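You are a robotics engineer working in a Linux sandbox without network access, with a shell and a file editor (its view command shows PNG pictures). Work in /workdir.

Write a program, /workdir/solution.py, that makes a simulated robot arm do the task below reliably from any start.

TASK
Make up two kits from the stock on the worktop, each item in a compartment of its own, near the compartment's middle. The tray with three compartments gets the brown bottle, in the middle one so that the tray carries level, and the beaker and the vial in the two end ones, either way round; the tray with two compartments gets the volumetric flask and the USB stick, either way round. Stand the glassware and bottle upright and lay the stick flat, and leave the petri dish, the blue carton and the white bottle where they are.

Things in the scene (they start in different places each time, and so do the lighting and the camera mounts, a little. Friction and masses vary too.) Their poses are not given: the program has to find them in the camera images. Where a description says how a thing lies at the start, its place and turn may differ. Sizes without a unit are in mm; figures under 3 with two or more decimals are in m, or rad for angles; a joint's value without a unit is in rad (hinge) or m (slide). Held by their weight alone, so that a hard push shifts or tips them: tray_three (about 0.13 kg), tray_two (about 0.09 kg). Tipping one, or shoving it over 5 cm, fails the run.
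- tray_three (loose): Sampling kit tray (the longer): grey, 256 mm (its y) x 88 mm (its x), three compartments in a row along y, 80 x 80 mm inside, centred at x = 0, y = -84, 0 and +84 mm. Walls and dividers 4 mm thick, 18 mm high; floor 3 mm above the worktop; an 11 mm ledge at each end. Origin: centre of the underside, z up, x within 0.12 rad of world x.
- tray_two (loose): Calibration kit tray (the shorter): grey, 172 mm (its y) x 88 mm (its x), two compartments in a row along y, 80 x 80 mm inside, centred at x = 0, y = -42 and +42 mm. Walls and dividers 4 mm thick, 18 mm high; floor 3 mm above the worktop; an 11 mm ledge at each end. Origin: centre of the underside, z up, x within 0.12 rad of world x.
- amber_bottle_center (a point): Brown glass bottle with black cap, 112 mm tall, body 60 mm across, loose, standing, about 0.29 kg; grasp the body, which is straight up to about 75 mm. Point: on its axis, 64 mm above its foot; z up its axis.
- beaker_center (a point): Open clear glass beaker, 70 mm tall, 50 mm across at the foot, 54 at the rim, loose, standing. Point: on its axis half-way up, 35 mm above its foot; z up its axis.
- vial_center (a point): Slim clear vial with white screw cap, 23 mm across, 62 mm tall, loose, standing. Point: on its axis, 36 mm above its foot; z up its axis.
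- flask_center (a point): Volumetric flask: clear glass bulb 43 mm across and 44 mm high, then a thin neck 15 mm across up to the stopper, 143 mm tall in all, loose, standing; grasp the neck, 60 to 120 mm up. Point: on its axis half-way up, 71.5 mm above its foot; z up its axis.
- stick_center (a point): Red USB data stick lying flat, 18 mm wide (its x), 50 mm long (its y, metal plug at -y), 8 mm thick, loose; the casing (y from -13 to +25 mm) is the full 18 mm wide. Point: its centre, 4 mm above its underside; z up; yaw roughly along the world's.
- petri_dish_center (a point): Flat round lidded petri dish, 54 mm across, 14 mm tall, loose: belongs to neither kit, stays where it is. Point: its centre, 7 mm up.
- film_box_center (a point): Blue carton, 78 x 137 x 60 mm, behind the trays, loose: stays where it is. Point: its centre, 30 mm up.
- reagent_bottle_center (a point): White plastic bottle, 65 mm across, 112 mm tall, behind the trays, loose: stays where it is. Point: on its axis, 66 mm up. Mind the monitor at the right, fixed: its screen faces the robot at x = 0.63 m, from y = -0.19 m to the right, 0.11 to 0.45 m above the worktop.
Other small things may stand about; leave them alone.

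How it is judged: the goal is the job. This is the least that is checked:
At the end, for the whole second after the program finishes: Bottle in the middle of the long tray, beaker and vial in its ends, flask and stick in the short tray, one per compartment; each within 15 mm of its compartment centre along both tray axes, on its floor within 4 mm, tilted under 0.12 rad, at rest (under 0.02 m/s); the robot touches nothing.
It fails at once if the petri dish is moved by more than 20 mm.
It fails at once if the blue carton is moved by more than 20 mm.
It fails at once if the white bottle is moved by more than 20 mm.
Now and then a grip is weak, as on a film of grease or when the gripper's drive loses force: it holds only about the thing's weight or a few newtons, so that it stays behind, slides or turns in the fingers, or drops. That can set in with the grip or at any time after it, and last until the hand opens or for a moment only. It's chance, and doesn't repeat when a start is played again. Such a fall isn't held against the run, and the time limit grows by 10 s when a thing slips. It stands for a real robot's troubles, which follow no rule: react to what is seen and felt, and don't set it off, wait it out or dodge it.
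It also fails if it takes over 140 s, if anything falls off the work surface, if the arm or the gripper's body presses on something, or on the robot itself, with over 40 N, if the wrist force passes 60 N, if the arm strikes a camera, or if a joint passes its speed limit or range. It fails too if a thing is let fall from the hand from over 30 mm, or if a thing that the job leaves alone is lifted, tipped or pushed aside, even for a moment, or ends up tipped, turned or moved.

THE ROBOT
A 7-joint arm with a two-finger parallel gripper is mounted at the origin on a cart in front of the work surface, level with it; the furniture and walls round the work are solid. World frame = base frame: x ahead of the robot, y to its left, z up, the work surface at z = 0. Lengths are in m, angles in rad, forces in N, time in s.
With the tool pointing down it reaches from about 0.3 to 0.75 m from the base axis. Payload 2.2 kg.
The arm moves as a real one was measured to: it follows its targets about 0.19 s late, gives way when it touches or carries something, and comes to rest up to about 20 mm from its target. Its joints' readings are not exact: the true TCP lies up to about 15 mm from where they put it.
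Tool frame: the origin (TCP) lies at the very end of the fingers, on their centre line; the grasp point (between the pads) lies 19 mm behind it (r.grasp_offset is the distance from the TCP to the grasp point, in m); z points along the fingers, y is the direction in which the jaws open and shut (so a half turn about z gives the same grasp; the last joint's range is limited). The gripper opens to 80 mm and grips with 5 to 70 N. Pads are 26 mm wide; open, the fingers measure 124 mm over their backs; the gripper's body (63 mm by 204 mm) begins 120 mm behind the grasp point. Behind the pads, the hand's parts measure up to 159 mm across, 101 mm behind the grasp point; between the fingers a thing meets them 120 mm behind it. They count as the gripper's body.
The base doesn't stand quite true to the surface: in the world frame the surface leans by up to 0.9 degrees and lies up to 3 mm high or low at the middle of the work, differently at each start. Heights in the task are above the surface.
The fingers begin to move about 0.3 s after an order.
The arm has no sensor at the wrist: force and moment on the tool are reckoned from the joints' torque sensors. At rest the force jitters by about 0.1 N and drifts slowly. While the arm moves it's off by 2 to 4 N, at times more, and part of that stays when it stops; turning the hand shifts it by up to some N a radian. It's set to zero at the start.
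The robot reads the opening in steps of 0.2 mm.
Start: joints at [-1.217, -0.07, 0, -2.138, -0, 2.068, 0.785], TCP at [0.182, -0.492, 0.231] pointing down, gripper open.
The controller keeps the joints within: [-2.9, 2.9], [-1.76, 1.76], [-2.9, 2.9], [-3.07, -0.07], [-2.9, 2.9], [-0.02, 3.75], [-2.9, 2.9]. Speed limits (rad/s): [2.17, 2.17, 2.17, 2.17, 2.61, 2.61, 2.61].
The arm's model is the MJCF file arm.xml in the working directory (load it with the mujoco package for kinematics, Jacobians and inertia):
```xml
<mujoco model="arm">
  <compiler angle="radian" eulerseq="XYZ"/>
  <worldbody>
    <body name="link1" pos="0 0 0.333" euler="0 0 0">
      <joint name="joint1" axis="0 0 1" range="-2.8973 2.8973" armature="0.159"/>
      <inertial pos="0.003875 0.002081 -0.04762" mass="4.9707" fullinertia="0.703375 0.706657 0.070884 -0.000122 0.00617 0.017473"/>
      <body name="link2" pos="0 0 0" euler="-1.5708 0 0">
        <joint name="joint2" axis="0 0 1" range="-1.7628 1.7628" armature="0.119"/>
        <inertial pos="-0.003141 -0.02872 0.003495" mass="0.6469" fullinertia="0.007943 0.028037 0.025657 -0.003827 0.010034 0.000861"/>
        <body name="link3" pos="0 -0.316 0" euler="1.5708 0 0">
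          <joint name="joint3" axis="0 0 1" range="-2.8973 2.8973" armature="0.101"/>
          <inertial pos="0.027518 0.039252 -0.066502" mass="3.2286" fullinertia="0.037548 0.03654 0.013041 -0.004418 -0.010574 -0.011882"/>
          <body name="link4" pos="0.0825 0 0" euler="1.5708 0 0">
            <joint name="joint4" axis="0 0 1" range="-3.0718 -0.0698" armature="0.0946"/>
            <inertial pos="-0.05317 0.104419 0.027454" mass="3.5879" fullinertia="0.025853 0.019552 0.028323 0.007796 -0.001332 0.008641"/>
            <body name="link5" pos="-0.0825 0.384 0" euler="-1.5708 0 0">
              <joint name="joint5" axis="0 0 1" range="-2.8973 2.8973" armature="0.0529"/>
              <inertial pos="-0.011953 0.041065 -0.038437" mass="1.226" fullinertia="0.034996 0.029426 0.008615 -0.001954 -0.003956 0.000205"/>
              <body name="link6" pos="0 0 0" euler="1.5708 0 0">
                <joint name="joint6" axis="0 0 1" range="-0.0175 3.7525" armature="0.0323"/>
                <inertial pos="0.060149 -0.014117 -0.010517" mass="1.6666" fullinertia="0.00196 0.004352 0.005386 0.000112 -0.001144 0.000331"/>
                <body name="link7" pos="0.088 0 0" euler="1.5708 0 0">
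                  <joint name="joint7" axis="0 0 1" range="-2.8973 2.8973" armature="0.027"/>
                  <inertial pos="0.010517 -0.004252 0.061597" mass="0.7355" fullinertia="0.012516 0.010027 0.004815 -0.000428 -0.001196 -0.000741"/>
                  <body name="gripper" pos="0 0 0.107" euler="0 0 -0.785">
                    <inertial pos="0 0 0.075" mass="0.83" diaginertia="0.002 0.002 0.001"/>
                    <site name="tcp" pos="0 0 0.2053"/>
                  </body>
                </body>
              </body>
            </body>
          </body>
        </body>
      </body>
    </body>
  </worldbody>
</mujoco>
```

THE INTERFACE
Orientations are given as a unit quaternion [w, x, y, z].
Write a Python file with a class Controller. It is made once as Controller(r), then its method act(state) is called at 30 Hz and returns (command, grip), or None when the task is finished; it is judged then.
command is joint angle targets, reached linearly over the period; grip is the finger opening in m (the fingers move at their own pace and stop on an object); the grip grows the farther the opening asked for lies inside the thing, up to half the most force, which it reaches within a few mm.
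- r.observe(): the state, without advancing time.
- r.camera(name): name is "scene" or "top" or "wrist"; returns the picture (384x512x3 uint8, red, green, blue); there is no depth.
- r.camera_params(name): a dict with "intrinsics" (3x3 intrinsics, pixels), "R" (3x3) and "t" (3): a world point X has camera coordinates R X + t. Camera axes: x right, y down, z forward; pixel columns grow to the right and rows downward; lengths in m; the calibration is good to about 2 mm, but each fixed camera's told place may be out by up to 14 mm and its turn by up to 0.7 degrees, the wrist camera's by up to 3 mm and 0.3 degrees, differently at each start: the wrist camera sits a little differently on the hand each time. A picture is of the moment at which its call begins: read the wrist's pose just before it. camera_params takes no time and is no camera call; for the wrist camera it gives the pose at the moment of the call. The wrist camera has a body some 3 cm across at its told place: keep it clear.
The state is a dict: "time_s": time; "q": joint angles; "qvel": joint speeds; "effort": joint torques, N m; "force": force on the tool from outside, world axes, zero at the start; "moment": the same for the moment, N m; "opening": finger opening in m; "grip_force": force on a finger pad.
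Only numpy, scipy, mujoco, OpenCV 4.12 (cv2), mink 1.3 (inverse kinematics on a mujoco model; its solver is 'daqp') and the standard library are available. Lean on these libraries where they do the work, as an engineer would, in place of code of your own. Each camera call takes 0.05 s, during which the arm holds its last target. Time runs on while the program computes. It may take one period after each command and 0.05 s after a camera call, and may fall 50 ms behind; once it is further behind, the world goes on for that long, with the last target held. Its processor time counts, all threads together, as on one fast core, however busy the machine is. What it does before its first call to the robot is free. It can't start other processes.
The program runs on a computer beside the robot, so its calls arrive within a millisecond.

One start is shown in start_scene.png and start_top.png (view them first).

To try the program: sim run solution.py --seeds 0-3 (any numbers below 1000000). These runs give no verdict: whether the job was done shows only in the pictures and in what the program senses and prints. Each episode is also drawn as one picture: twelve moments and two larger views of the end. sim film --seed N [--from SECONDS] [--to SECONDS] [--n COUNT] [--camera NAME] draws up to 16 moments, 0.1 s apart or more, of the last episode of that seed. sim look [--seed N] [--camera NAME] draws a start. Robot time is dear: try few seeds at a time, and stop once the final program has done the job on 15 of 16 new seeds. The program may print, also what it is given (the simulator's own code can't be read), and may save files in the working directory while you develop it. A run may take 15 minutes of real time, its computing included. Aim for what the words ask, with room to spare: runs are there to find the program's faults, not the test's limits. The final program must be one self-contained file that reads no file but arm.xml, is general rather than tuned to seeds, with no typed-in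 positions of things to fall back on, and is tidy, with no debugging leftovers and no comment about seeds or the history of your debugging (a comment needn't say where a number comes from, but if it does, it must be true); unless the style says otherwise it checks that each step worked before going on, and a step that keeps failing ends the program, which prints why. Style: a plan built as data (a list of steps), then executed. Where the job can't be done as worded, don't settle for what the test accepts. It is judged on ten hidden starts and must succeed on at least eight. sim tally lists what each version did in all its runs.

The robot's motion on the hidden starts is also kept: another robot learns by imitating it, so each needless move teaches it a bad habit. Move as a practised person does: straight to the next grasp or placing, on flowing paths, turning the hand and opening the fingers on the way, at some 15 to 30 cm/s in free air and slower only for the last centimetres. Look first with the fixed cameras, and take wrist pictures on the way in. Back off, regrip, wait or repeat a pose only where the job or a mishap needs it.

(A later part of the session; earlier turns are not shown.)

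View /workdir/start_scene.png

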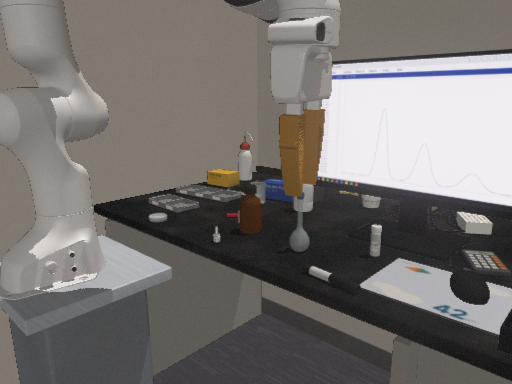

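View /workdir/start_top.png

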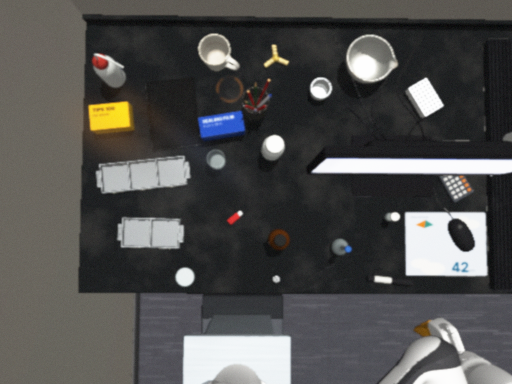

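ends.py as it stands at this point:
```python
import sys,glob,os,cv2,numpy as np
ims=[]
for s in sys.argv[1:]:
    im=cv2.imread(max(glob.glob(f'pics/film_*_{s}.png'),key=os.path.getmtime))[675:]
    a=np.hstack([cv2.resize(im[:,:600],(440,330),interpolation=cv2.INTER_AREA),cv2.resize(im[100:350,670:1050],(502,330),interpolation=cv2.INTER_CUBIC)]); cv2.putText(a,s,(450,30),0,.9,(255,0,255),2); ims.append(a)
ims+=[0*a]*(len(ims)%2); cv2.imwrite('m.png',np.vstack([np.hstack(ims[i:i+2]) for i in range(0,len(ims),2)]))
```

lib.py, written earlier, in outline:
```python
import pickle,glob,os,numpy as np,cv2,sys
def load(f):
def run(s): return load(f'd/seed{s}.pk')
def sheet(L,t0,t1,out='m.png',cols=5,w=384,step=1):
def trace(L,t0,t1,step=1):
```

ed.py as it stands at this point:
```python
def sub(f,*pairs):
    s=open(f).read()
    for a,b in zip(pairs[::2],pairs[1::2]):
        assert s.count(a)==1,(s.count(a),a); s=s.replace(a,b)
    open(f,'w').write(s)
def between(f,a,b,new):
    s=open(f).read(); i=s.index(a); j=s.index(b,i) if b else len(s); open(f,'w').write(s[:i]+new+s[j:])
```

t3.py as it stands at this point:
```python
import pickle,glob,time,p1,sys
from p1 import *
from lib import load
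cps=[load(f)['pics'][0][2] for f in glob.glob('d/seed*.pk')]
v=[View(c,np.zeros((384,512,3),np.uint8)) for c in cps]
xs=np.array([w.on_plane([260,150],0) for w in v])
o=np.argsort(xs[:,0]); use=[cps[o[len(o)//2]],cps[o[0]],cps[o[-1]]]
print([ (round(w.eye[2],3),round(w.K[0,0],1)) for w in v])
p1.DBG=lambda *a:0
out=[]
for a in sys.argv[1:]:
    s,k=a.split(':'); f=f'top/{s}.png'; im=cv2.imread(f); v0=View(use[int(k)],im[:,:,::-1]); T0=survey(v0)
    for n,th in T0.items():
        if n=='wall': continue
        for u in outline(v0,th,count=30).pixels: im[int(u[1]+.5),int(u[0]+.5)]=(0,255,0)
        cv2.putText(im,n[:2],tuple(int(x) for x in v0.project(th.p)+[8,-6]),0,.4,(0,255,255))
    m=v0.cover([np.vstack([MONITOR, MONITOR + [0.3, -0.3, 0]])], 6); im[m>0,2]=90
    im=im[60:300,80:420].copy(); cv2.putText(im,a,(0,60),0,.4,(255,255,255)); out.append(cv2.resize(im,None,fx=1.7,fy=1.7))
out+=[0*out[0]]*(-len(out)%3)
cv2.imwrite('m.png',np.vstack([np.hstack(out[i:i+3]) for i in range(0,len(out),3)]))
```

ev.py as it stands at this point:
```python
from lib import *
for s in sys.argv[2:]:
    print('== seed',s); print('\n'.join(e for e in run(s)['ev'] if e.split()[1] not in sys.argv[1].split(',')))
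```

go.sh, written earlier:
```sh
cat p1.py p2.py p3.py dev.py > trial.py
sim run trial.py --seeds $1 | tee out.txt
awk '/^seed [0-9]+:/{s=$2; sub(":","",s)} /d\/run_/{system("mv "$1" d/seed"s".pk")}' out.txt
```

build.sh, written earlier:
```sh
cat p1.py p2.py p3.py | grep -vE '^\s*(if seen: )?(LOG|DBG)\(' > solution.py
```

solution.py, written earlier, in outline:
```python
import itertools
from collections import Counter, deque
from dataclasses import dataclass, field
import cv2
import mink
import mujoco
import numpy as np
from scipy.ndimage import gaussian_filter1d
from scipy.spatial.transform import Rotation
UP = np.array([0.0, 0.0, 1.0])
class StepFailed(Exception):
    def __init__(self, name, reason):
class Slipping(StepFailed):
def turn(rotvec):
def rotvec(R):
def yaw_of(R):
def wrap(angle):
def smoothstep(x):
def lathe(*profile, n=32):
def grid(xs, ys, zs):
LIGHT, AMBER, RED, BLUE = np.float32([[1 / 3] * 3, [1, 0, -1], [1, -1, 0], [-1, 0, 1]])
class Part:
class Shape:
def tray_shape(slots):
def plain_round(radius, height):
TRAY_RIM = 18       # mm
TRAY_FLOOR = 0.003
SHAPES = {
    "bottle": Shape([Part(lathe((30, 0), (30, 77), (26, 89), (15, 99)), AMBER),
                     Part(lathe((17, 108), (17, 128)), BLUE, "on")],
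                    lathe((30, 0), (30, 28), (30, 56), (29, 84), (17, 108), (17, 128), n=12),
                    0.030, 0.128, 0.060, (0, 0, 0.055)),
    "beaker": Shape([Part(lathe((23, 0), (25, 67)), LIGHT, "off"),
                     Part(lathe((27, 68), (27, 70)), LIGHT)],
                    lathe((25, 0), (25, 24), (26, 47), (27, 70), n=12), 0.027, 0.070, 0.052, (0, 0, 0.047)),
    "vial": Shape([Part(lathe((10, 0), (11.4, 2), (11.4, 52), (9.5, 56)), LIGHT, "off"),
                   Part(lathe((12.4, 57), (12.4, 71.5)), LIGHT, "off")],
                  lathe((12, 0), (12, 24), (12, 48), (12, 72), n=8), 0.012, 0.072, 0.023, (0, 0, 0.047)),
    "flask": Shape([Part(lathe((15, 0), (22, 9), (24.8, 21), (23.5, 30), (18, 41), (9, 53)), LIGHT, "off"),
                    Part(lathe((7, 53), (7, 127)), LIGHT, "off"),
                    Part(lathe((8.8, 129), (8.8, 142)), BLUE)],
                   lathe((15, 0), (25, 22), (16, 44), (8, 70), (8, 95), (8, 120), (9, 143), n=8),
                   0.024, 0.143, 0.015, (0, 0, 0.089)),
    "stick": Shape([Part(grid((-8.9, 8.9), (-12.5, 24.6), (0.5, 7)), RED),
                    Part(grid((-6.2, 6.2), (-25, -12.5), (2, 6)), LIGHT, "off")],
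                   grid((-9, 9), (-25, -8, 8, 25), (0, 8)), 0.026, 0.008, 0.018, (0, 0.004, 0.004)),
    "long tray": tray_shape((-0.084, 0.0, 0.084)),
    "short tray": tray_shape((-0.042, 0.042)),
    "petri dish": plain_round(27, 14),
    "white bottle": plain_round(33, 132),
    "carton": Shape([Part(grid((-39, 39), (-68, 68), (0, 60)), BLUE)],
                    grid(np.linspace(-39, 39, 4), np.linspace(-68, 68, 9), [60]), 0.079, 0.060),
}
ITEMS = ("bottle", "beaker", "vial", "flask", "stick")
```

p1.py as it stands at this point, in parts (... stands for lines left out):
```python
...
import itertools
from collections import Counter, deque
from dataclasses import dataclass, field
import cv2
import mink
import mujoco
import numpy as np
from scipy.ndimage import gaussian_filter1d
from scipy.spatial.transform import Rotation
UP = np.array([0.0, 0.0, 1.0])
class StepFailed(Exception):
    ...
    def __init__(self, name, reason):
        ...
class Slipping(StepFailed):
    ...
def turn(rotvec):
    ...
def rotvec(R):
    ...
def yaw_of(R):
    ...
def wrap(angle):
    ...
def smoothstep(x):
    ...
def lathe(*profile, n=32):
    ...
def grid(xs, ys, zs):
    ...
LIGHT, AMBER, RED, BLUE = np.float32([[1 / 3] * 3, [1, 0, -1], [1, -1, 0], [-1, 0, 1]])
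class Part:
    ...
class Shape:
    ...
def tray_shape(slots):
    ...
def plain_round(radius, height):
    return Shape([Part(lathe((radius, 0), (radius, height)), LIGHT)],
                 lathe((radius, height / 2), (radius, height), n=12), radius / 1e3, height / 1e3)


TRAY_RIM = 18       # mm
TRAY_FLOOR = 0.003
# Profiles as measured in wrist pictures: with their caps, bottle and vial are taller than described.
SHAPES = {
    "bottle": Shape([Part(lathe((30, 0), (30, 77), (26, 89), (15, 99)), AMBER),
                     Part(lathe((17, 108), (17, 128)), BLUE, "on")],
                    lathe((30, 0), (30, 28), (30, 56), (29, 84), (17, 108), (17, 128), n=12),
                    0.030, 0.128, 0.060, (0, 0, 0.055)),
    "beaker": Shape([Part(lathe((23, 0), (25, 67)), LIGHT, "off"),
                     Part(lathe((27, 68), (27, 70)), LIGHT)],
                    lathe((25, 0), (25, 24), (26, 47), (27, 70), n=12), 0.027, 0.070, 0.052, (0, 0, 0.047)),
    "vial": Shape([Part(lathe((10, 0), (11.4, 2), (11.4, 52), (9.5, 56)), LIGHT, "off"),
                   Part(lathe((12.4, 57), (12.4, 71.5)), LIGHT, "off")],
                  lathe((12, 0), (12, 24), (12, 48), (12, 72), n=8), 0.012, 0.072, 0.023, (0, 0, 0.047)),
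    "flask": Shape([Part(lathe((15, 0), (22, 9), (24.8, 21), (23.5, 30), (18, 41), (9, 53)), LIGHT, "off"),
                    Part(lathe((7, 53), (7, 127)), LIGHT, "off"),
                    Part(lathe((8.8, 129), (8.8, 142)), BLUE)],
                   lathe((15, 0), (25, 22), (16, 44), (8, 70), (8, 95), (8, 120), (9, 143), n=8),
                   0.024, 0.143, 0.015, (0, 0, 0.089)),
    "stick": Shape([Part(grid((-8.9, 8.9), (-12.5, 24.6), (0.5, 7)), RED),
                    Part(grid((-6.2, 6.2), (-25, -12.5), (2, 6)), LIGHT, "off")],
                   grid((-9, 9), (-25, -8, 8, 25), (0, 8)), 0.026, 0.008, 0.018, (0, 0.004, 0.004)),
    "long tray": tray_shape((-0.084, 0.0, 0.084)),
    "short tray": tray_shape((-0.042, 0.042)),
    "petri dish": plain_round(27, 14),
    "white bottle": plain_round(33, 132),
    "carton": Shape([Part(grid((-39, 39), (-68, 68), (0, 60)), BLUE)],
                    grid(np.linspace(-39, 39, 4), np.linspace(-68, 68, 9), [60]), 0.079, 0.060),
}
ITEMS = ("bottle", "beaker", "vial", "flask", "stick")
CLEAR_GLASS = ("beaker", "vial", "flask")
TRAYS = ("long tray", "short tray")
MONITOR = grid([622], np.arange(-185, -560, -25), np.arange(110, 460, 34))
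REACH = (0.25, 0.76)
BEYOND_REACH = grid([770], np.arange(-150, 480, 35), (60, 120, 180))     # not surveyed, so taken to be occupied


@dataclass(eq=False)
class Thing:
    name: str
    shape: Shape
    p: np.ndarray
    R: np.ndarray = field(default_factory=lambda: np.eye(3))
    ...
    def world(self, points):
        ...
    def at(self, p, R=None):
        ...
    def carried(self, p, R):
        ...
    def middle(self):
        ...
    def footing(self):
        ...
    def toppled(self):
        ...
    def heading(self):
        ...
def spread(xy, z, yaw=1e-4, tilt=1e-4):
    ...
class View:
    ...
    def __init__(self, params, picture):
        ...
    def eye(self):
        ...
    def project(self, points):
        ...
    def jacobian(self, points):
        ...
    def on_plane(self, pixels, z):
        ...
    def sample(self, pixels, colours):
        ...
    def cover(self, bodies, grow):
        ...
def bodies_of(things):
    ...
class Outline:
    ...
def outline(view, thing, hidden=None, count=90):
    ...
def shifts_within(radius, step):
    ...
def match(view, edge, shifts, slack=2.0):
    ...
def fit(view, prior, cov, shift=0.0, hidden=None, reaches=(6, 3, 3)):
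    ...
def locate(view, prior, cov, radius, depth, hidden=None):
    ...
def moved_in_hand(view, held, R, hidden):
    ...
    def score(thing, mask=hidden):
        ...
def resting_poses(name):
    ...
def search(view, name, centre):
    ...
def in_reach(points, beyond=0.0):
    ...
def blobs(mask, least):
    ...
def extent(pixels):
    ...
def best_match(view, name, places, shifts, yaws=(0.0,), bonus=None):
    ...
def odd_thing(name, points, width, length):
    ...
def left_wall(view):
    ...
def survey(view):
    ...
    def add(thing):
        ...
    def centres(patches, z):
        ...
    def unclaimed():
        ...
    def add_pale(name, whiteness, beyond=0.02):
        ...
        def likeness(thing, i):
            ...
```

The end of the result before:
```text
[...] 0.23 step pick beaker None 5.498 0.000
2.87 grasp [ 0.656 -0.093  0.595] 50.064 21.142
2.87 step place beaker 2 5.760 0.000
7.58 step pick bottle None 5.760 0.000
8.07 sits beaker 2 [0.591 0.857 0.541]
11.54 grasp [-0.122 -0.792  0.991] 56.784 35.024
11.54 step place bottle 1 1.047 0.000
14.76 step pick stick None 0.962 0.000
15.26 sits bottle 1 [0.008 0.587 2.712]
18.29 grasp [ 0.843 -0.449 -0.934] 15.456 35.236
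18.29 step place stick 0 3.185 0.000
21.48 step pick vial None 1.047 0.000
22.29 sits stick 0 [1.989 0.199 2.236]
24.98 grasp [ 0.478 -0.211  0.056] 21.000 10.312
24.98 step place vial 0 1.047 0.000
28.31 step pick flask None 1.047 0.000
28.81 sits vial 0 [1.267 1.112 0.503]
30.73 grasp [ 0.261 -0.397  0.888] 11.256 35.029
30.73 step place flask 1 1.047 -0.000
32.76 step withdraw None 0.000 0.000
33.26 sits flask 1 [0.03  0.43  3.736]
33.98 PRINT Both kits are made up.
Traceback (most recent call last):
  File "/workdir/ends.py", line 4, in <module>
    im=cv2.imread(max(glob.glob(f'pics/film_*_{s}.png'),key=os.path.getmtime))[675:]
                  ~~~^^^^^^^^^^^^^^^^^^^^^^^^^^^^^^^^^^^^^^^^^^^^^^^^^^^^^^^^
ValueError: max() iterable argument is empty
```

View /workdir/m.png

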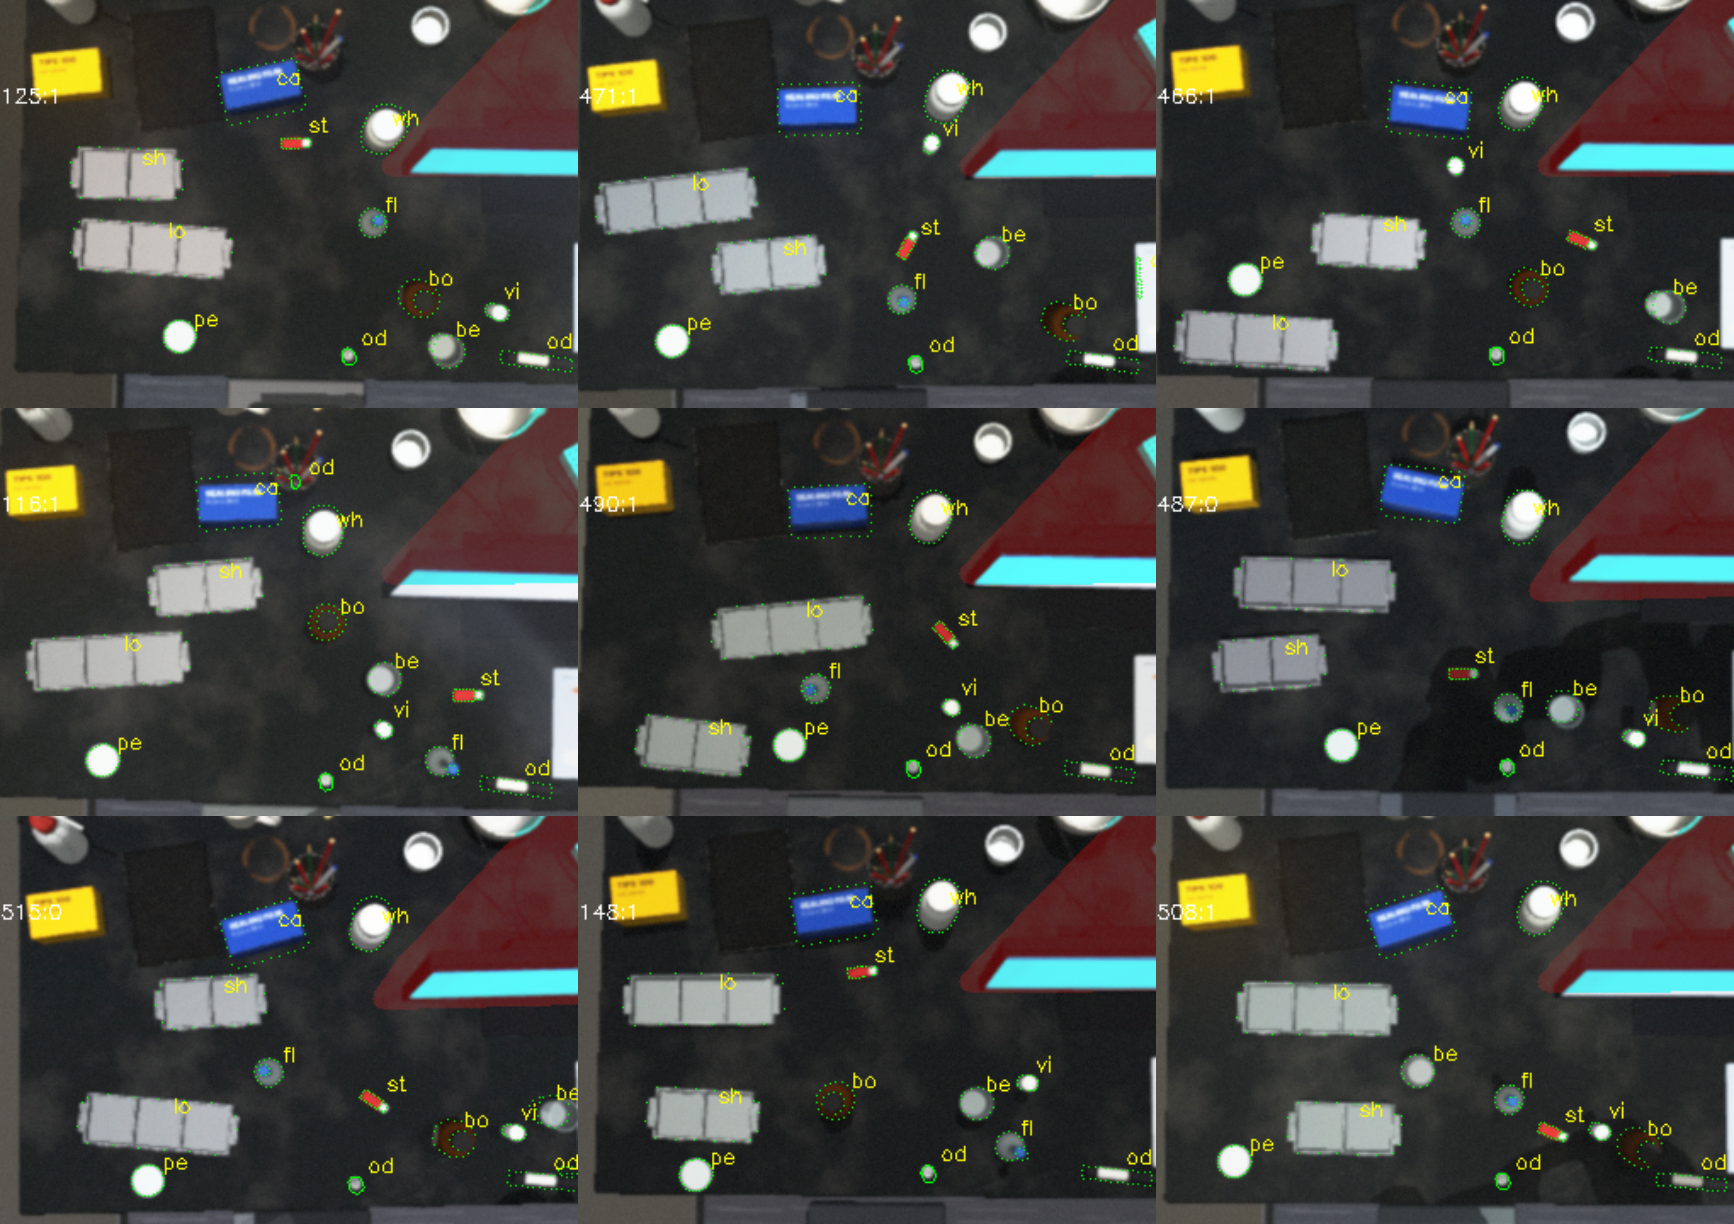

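```bash
cd /workdir && python ends.py 306 471 515; cp m.png m1.png; cat dry.py; cat > t6.py <<'E'
import solution as S,sys
from solution import *
from lib import run
L=run(163); n,st,cp,im,_=L['pics'][0]
T=survey(View(cp,im)); arm=Arm(st)
cv2.imwrite('m.png',cv2.resize(im[40:300,130:430,::-1],None,fx=3.5,fy=3.5,interpolation=cv2.INTER_CUBIC))
for n,t in T.items(): print(n,t.p.round(3),round(yaw_of(t.R),2))
th=T['stick']
for k in range(4):
  for lean in (-.6,-.4,-.2,0,.2,.4,.6):
    yaw=th.heading+k*np.pi/2; g=grasp_of(th,yaw,lean)
    G={n:gaps(g.p[None],g.R[None],g.approach_opening,P).min() for n,P in [('mon',MONITOR),('low',MONITOR-.15*UP),('bey',BEYOND_REACH)]+[(n,t.world(t.shape.skin)) for n,t in T.items() if n!='stick']}
    print(k,lean,'tw %.2f'%twist(g.p,yaw),arm.reach(g.p,g.R)[0],arm.configuration.q.round(2),{n:round(float(v)*1e3) for n,v in G.items() if v<.035})
E
python t6.py
```

View /workdir/m.png

View /workdir/m1.png

```text
from lib import *
import time
exec(open('p1.py').read()+open('p2.py').read()+open('p3.py').read())
def DBG(*a):pass
def LOG(*a,draw=None):
    global cost
    if a[0]=='cost': cost=a[1]
log,pics=pickle.load(open('d/probe0.pk','rb')); cv2.setNumThreads(1)
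for f in sorted(glob.glob('top/*.png'))[int(sys.argv[1])::4]:
    T=survey(View(pics[0][2],cv2.imread(f)[:,:,::-1])); arm=Arm(pics[0][1]); t0=time.time()
    try: plan=make_plan(arm,T,{})
    except StepFailed as e: print(f,e); continue
    tp=time.time()-t0; c=Controller(None); c.things=T; c.arm=arm; q=arm.history[0][1]; o=[]; tot=0; held=None; ta=0; op=.08
    for i,s in enumerate(plan[:-1]):
        t0=time.time()
        if s.action=='pick':
            th=T[s.item]; g=grasp_of(th,s.yaw,s.lean); goal=(g.p,g.R); op=(op,g.approach_opening)
            A=shortest_arch(arm.aim,goal,c.way_out(),max(th.shape.height-g.p[2]+.005,.03),op,skins(T.values()),None,MARGIN*(1+(i==0))); del T[s.item]; op=g.approach_opening
            pts=skins(t for t in T.values() if not i or t.name!=plan[i-1].item)
        else:
            R=hand_turn(s.yaw,s.lean); goal=(slot_centre(T,s.item,s.slot)-R@held.p,R); op=g.width; pts=skins(T.values())
            A=shortest_arch(arm.aim,goal,.02,.025,(op,op),pts,held,MARGIN); op=g.release_opening; pts=skins(t for t in T.values() if t.name not in TRAYS)
        ta=max(ta,time.time()-t0); A.pace(0,False); tot+=A.times[-1]; Rs=A.orientation(A.turned); gap=gaps(A.ps[15*(not held):],Rs[15*(not held):],op,pts,held).min(); mg=gaps(A.ps,Rs,op,MONITOR).min(); err=0
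        for p,R in zip(A.ps,Rs): q=arm.solve(q,p,R); a,b=arm.pose(q); err=max(err,np.linalg.norm(a-p),.1*np.linalg.norm(rotvec(b@R.T)))
        if gap<.009 or mg<.012 or err>.001 or s.lean or (i and A.ps[:,2].max()>.23) or g.width==.05: o.append('%s[gap%.0f mon%.0f err%.0f lean%.1f H%.0f w%.0f tw%.1f]'%(s,gap*1e3,mg*1e3,err*1e3,s.lean,A.ps[:,2].max()*1e3,g.width*1e3,twist(goal[0],s.yaw)))
        arm.aim=goal
        if held: T[s.item]=held.carried(*goal); held=None
        else: held=th.at(g.R.T@(th.p-g.p),g.R.T@th.R)
    if o: print(f[4:],'cost%.0f T%.0f cpu%.2f %.2f'%(cost,tot,tp,ta),*o)
wall [0.  0.5 0. ] 0.0
carton [ 0.8   0.04 -0.  ] -0.17
petri dish [ 0.47  0.38 -0.  ] 0.0
white bottle [ 0.79 -0.15  0.  ] -0.0
long tray [0.36 0.27 0.  ] -0.05
short tray [0.51 0.17 0.  ] 0.06
stick [ 0.7  -0.12 -0.  ] -0.44
bottle [ 0.39 -0.34 -0.  ] 0.0
flask [ 0.38 -0.2  -0.  ] -0.0
beaker [ 0.43 -0.26  0.  ] -0.0
vial [ 0.48 -0.01 -0.  ] 0.0
odd thing 0 [ 0.34 -0.53  0.  ] 1.54
odd thing 1 [ 0.33 -0.44  0.  ] 1.46
odd thing 2 [ 0.33 -0.11  0.  ] 0.0
0 -0.6 tw -0.27 False [-0.23  1.25  0.   -0.67  0.11  1.33  0.99] {'bey': 0, 'white bottle': 0}
0 -0.4 tw -0.27 False [-0.21  1.05  0.   -0.96  0.09  1.64  0.99] {'bey': 0, 'white bottle': 0}
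0 -0.2 tw -0.27 True [-0.19  0.96 -0.   -1.14  0.05  1.9   1.01] {'mon': 27, 'low': 30, 'bey': 0, 'white bottle': 7}
0 0 tw -0.27 True [-0.17  0.76  0.   -1.53 -0.    2.29  1.05] {'mon': 2, 'low': 2, 'bey': 0, 'white bottle': 31}
0 0.2 tw -0.27 True [-0.16  0.65 -0.   -1.8  -0.11  2.64  1.16] {'mon': 0, 'low': 0, 'bey': 4}
0 0.4 tw -0.27 True [-0.19  0.6  -0.   -1.98 -0.51  2.94  1.52] {'mon': 0, 'low': 0}
0 0.6 tw -0.27 False [-0.25  0.61 -0.   -1.91 -1.65  3.04  2.6 ] {'mon': 8, 'low': 12}
1 -0.6 tw 1.30 True [ 0.04  1.07  0.   -1.02 -0.53  1.75 -0.12] {'bey': 0, 'carton': 27, 'white bottle': 14}
1 -0.4 tw 1.30 True [-0.03  0.92  0.   -1.25 -0.4   1.97 -0.18] {'bey': 0, 'white bottle': 7}
1 -0.2 tw 1.30 True [-0.1   0.82  0.   -1.42 -0.23  2.16 -0.32] {'bey': 0, 'white bottle': 5}
1 0 tw 1.30 True [-0.16  0.77 -0.   -1.53 -0.    2.29 -0.51] {'bey': 0, 'white bottle': 6}
1 0.2 tw 1.29 True [-0.22  0.74  0.   -1.59  0.28  2.35 -0.76] {'mon': 0, 'low': 0, 'bey': 0, 'white bottle': 6}
1 0.4 tw 1.29 True [-0.28  0.74 -0.   -1.61  0.56  2.33 -1.03] {'mon': 0, 'low': 0, 'bey': 27, 'white bottle': 8}
1 0.6 tw 1.29 True [-0.35  0.77 -0.   -1.6   0.8   2.24 -1.25] {'mon': 0, 'low': 0, 'bey': 29, 'white bottle': 15}
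2 -0.6 tw 2.88 False [-0.25  0.61 -0.   -1.91 -1.65  3.04 -0.55] {'mon': 8, 'low': 12}
2 -0.4 tw 2.88 True [-0.19  0.6  -0.   -1.98 -0.51  2.94 -1.62] {'mon': 0, 'low': 0}
2 -0.2 tw 2.87 True [-0.16  0.65 -0.   -1.8  -0.11  2.64 -1.98] {'mon': 0, 'low': 0, 'bey': 33}
2 0 tw 2.87 True [-0.17  0.76  0.   -1.53 -0.    2.29 -2.09] {'mon': 2, 'low': 2, 'bey': 2, 'white bottle': 32}
2 0.2 tw 2.87 True [-0.19  0.96 -0.   -1.14  0.05  1.9  -2.13] {'mon': 27, 'low': 30, 'bey': 0, 'white bottle': 7}
2 0.4 tw 2.87 False [-0.21  1.05  0.   -0.96  0.09  1.64 -2.15] {'bey': 0, 'white bottle': 0}
2 0.6 tw 2.87 False [-0.23  1.25  0.   -0.67  0.11  1.33 -2.15] {'bey': 0, 'white bottle': 0}
3 -0.6 tw -1.85 True [-0.35  0.77 -0.   -1.6   0.8   2.24  1.89] {'mon': 0, 'low': 0, 'bey': 29, 'white bottle': 15}
3 -0.4 tw -1.85 True [-0.28  0.74 -0.   -1.61  0.56  2.33  2.12] {'mon': 0, 'low': 0, 'bey': 27, 'white bottle': 8}
3 -0.2 tw -1.85 True [-0.22  0.74  0.   -1.59  0.28  2.35  2.38] {'mon': 0, 'low': 0, 'bey': 0, 'white bottle': 6}
3 0 tw -1.84 True [-0.16  0.77 -0.   -1.53 -0.    2.29  2.63] {'mon': 11, 'low': 11, 'bey': 0, 'white bottle': 6}
3 0.2 tw -1.84 False [-0.1   0.82  0.   -1.42 -0.23  2.16  2.83] {'mon': 33, 'low': 35, 'bey': 0, 'white bottle': 5}
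3 0.4 tw -1.84 False [-0.03  0.97 -0.04 -1.13 -0.32  1.91  2.84] {'bey': 0, 'white bottle': 7}
3 0.6 tw -1.84 False [ 0.03  1.41 -0.03 -0.39 -0.47  1.47  2.84] {'bey': 0, 'white bottle': 14}
```

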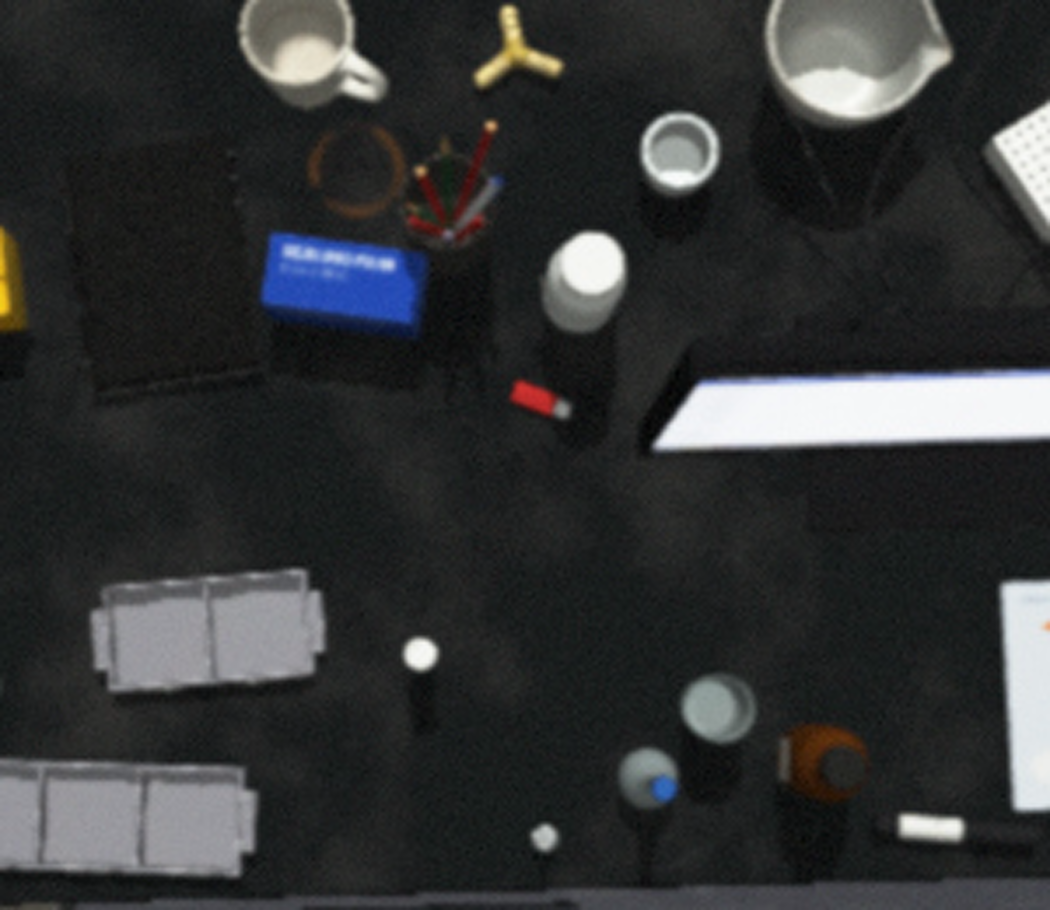

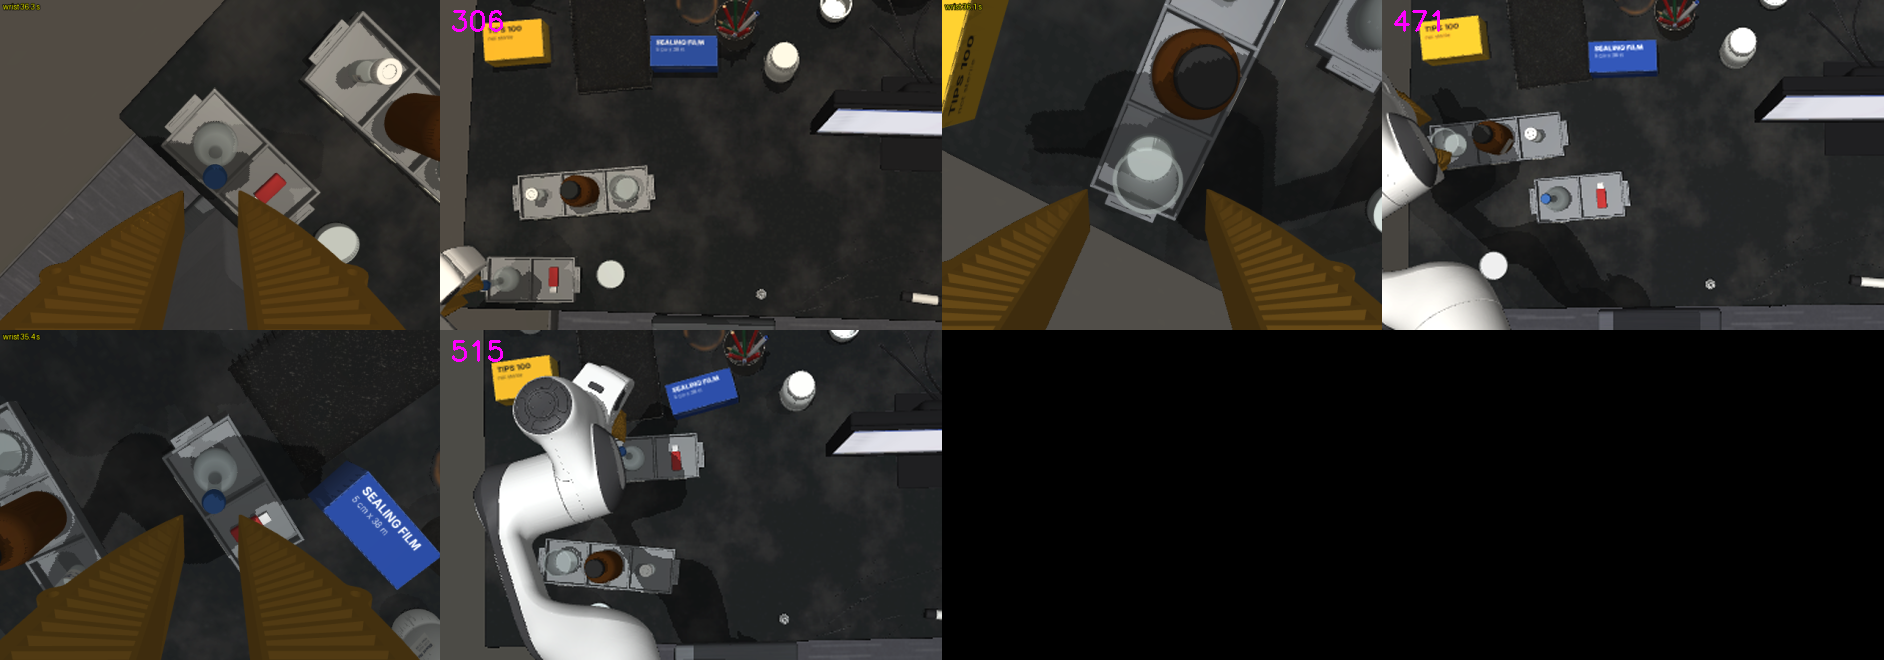

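```bash
cd /workdir && cat > e14.py <<'E'
from ed import *
sub('p1.py','''    "white bottle": plain_round(33, 132),
''','''    "white bottle": Shape([Part(lathe((33, 0), (33, 95), (26, 132)), LIGHT)],
                          lathe((33, 50), (33, 100), (27, 132), n=12), 0.033, 0.132),
''','''BEYOND_REACH = grid([770], np.arange(-150, 480, 35), (60, 120, 180))     # not surveyed, so taken to be occupied
''','''# The back of the worktop is not surveyed, so it is taken to be occupied.
BEYOND_REACH = np.vstack([grid([x], np.arange(-150, 480, 35), [z]) for x, z in ((790, 60), (830, 120), (830, 180))])
''')
E
python e14.py; bash build.sh; python t6.py | grep -E "^[13] (0|-0.2) "; nproc; for i in 0 1 2 3; do python dry.py $i > o$i.txt & done; python t2.py | cut -c1-170; wait; cat o[0-3].txt | grep -E "cannot|gap[0-5] |mon[0-7] |err[1-9]" | cut -c1-260; cat o[0-3].txt | wc -l
```

```text
1 -0.2 tw 1.30 True [-0.1   0.82  0.   -1.42 -0.23  2.16 -0.32] {'bey': 16, 'white bottle': 6}
1 0 tw 1.30 True [-0.16  0.77 -0.   -1.53 -0.    2.29 -0.51] {'bey': 28, 'white bottle': 6}
3 -0.2 tw -1.85 True [-0.22  0.74  0.   -1.59  0.28  2.35  2.38] {'mon': 0, 'low': 0, 'white bottle': 6}
3 0 tw -1.84 True [-0.16  0.77 -0.   -1.53 -0.    2.29  2.63] {'mon': 11, 'low': 11, 'bey': 28, 'white bottle': 6}
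4
[[ 0.69  0.68  0.71  0.7   0.72  0.68  0.69  0.71  0.7   0.69  0.69  0.66  0.69  0.71  0.7   0.7   0.66  0.68]
 [-0.05 -0.06 -0.05 -0.06 -0.05 -0.04 -0.09 -0.06 -0.06 -0.06 -0.08 -0.04 -0.05 -0.05 -0.07 -0.08 -0.05 -0.06]]
top/515.png 2 beaker differs
top/487.png 2 beaker differs
top/452.png 1 carton differs
top/452.png 2 carton differs
top/449.png 1 carton differs
top/441.png 1 carton differs
top/306.png 1 carton differs
top/306.png 2 carton differs
top/158.png 1 carton differs
top/145.png 1 carton differs
top/145.png 2 carton differs
top/31.png 1 carton differs
top/24.png 1 beaker differs
top/14.png 1 long tray differs
carton [(0.49, 0.01, 'top/489.png'), (0.49, 0.03, 'top/37.png')] [(0.68, 0.0, 'top/518.png'), (0.61, 0.0, 'top/514.png')] far [(0.893, 'top/160.png'), (0.903, 'top/489.pn
petri dish [(2.14, 0.74, 'top/163.png'), (2.21, 0.42, 'top/512.png')] [(2.27, 0.26, 'top/404.png'), (2.43, 0.29, 'top/456.png')] far [(0.644, 'top/456.png'), (0.646, 'top
white bottle [(1.25, 0.86, 'top/151.png'), (1.26, 0.85, 'top/125.png')] [(1.36, 0.42, 'top/29.png'), (1.35, 0.45, 'top/452.png')] far [(0.824, 'top/503.png'), (0.828, 'to
long tray [(0.7, 0.02, 'top/513.png'), (0.72, 0.05, 'top/489.png')] [(0.8, 0.0, 'top/502.png'), (0.8, 0.0, 'top/449.png')] far [(0.713, 'top/424.png'), (0.721, 'top/509.p
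short tray [(0.68, 0.01, 'top/455.png'), (0.7, 0.01, 'top/455.png')] [(0.82, 0.0, 'top/516.png'), (0.81, 0.0, 'top/502.png')] far [(0.709, 'top/468.png'), (0.714, 'top/12
stick [(0.83, 0.03, 'top/461.png'), (0.83, 0.03, 'top/461.png')] [(0.9, 0.0, 'top/519.png'), (0.9, 0.0, 'top/516.png')] far [(0.691, 'top/412.png'), (0.697, 'top/489.png'
bottle [(0.58, 0.58, 'top/419.png'), (0.58, 0.58, 'top/419.png')] [(0.68, 0.26, 'top/416.png'), (0.68, 0.26, 'top/159.png')] far [(0.689, 'top/505.png'), (0.693, 'top/416
flask [(0.78, 0.37, 'top/455.png'), (0.79, 0.37, 'top/488.png')] [(0.82, 0.35, 'top/414.png'), (0.83, 0.36, 'top/486.png')] far [(0.704, 'top/436.png'), (0.708, 'top/19.p
beaker [(-0.68, 0.63, 'top/515.png'), (-0.61, 0.77, 'top/515.png')] [(0.56, 0.26, 'top/490.png'), (-0.68, 0.63, 'top/515.png')] far [(0.685, 'top/438.png'), (0.693, 'top/
vial [(1.09, 0.52, 'top/510.png'), (1.14, 0.5, 'top/136.png')] [(1.18, 0.39, 'top/467.png'), (1.22, 0.43, 'top/421.png')] far [(0.707, 'top/10.png'), (0.707, 'top/114.png
410.png cost50 T24 cpu0.64 0.47 place flask[gap24 mon124 err0 lean0.0 H238 w15 tw-1.6] pick stick[gap1 mon106 err0 lean0.0 H163 w18 tw-1.4] place stick[gap5 mon106 err0 lean0.0 H51 w18 tw-1.7]
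17.png cost37 T22 cpu0.35 0.05 pick stick[gap2 mon145 err0 lean0.2 H108 w50 tw-0.2] place stick[gap7 mon145 err0 lean0.2 H54 w50 tw0.4]
403.png cost55 T23 cpu0.56 0.58 pick stick[gap1 mon29 err0 lean-0.2 H97 w18 tw1.6] place stick[gap1 mon29 err0 lean-0.2 H170 w18 tw1.0]
416.png cost27 T22 cpu0.54 0.22 pick bottle[gap9 mon30 err0 lean-0.4 H155 w60 tw1.0] place bottle[gap4 mon31 err0 lean-0.4 H156 w60 tw1.2]
428.png cost31 T22 cpu0.77 0.19 pick vial[gap7 mon7 err0 lean0.4 H166 w23 tw-0.6] place vial[gap7 mon14 err0 lean0.4 H82 w23 tw0.7]
67
```

```bash
cd /workdir && python t3.py 14:0 14:1 24:1 403:0 410:0 416:0; cp m.png m1.png; bash go.sh 163,403,410; python ev.py fit,arch,chk,calib,register,cost,inhand 163 403 410 | grep -iE "seed|stick|PRINT"; python ends.py 163 403 410
```

View /workdir/m1.png

View /workdir/m.png

```text
[(np.float64(1.391), np.float64(464.9)), (np.float64(1.413), np.float64(464.9)), (np.float64(1.407), np.float64(464.9)), (np.float64(1.39), np.float64(464.9)), (np.float64(1.392), np.float64(464.9)), (np.float64(1.396), np.float64(464.9)), (np.float64(1.414), np.float64(464.9)), (np.float64(1.398), np.float64(464.9)), (np.float64(1.374), np.float64(464.9)), (np.float64(1.402), np.float64(464.9)), (np.float64(1.403), np.float64(464.9)), (np.float64(1.411), np.float64(464.9)), (np.float64(1.414), np.float64(464.9)), (np.float64(1.386), np.float64(464.9)), (np.float64(1.397), np.float64(464.9)), (np.float64(1.399), np.float64(464.9)), (np.float64(1.378), np.float64(464.9)), (np.float64(1.405), np.float64(464.9))]
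seed 163: ran (37.57 s, 0.28 s of it while the program computed)
  peaks (forces smoothed over 0.04 s; joint_speed as a share of its limit): {'wrist_N': 9.01, 'joint_speed': 0.54}
  printed:
    d/run_d39adadfd4.pk
    16.2 During 'place vial': the vial is held only loosely.
    36.2 Both kits are made up.
seed 403: ran (36.19 s, 0.46 s of it while the program computed)
  peaks (forces smoothed over 0.04 s; joint_speed as a share of its limit): {'wrist_N': 6.39, 'joint_speed': 0.76}
  printed:
    d/run_bfd6a1aeb3.pk
    5.3 During 'place flask': the flask is held only loosely.
    34.8 Both kits are made up.
seed 410: ran (33.94 s, 0.44 s of it while the program computed)
  peaks (forces smoothed over 0.04 s; joint_speed as a share of its limit): {'wrist_N': 7.15, 'joint_speed': 0.5}
  printed:
    d/run_c6e2f8be95.pk
    32.5 Both kits are made up.
seed 163 drawn, picture: /workdir/pics/film_46_163.png
seed 403 drawn, picture: /workdir/pics/film_46_403.png
seed 410 drawn, picture: /workdir/pics/film_46_410.png
3 run
== seed 163
0.18 least stick 9.388
6.30 step pick stick None 1.124 0.000
9.52 step place stick 0 1.633 0.000
12.60 sits stick 0 [ 0.072 -0.891 -0.153]
16.20 PRINT During 'place vial': the vial is held only loosely.
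36.17 PRINT Both kits are made up.
== seed 403
0.16 least stick 40.720
5.34 PRINT During 'place flask': the flask is held only loosely.
27.41 step pick stick None 1.371 -0.400
30.31 step place stick 1 1.576 -0.400
34.34 sits stick 1 [ 0.488 -0.005  0.561]
34.79 PRINT Both kits are made up.
== seed 410
0.22 least stick 12.938
19.52 step pick stick None 4.943 -0.400
22.88 step place stick 0 4.755 -0.400
25.26 sits stick 0 [-0.731  2.366 -0.122]
32.54 PRINT Both kits are made up.
```

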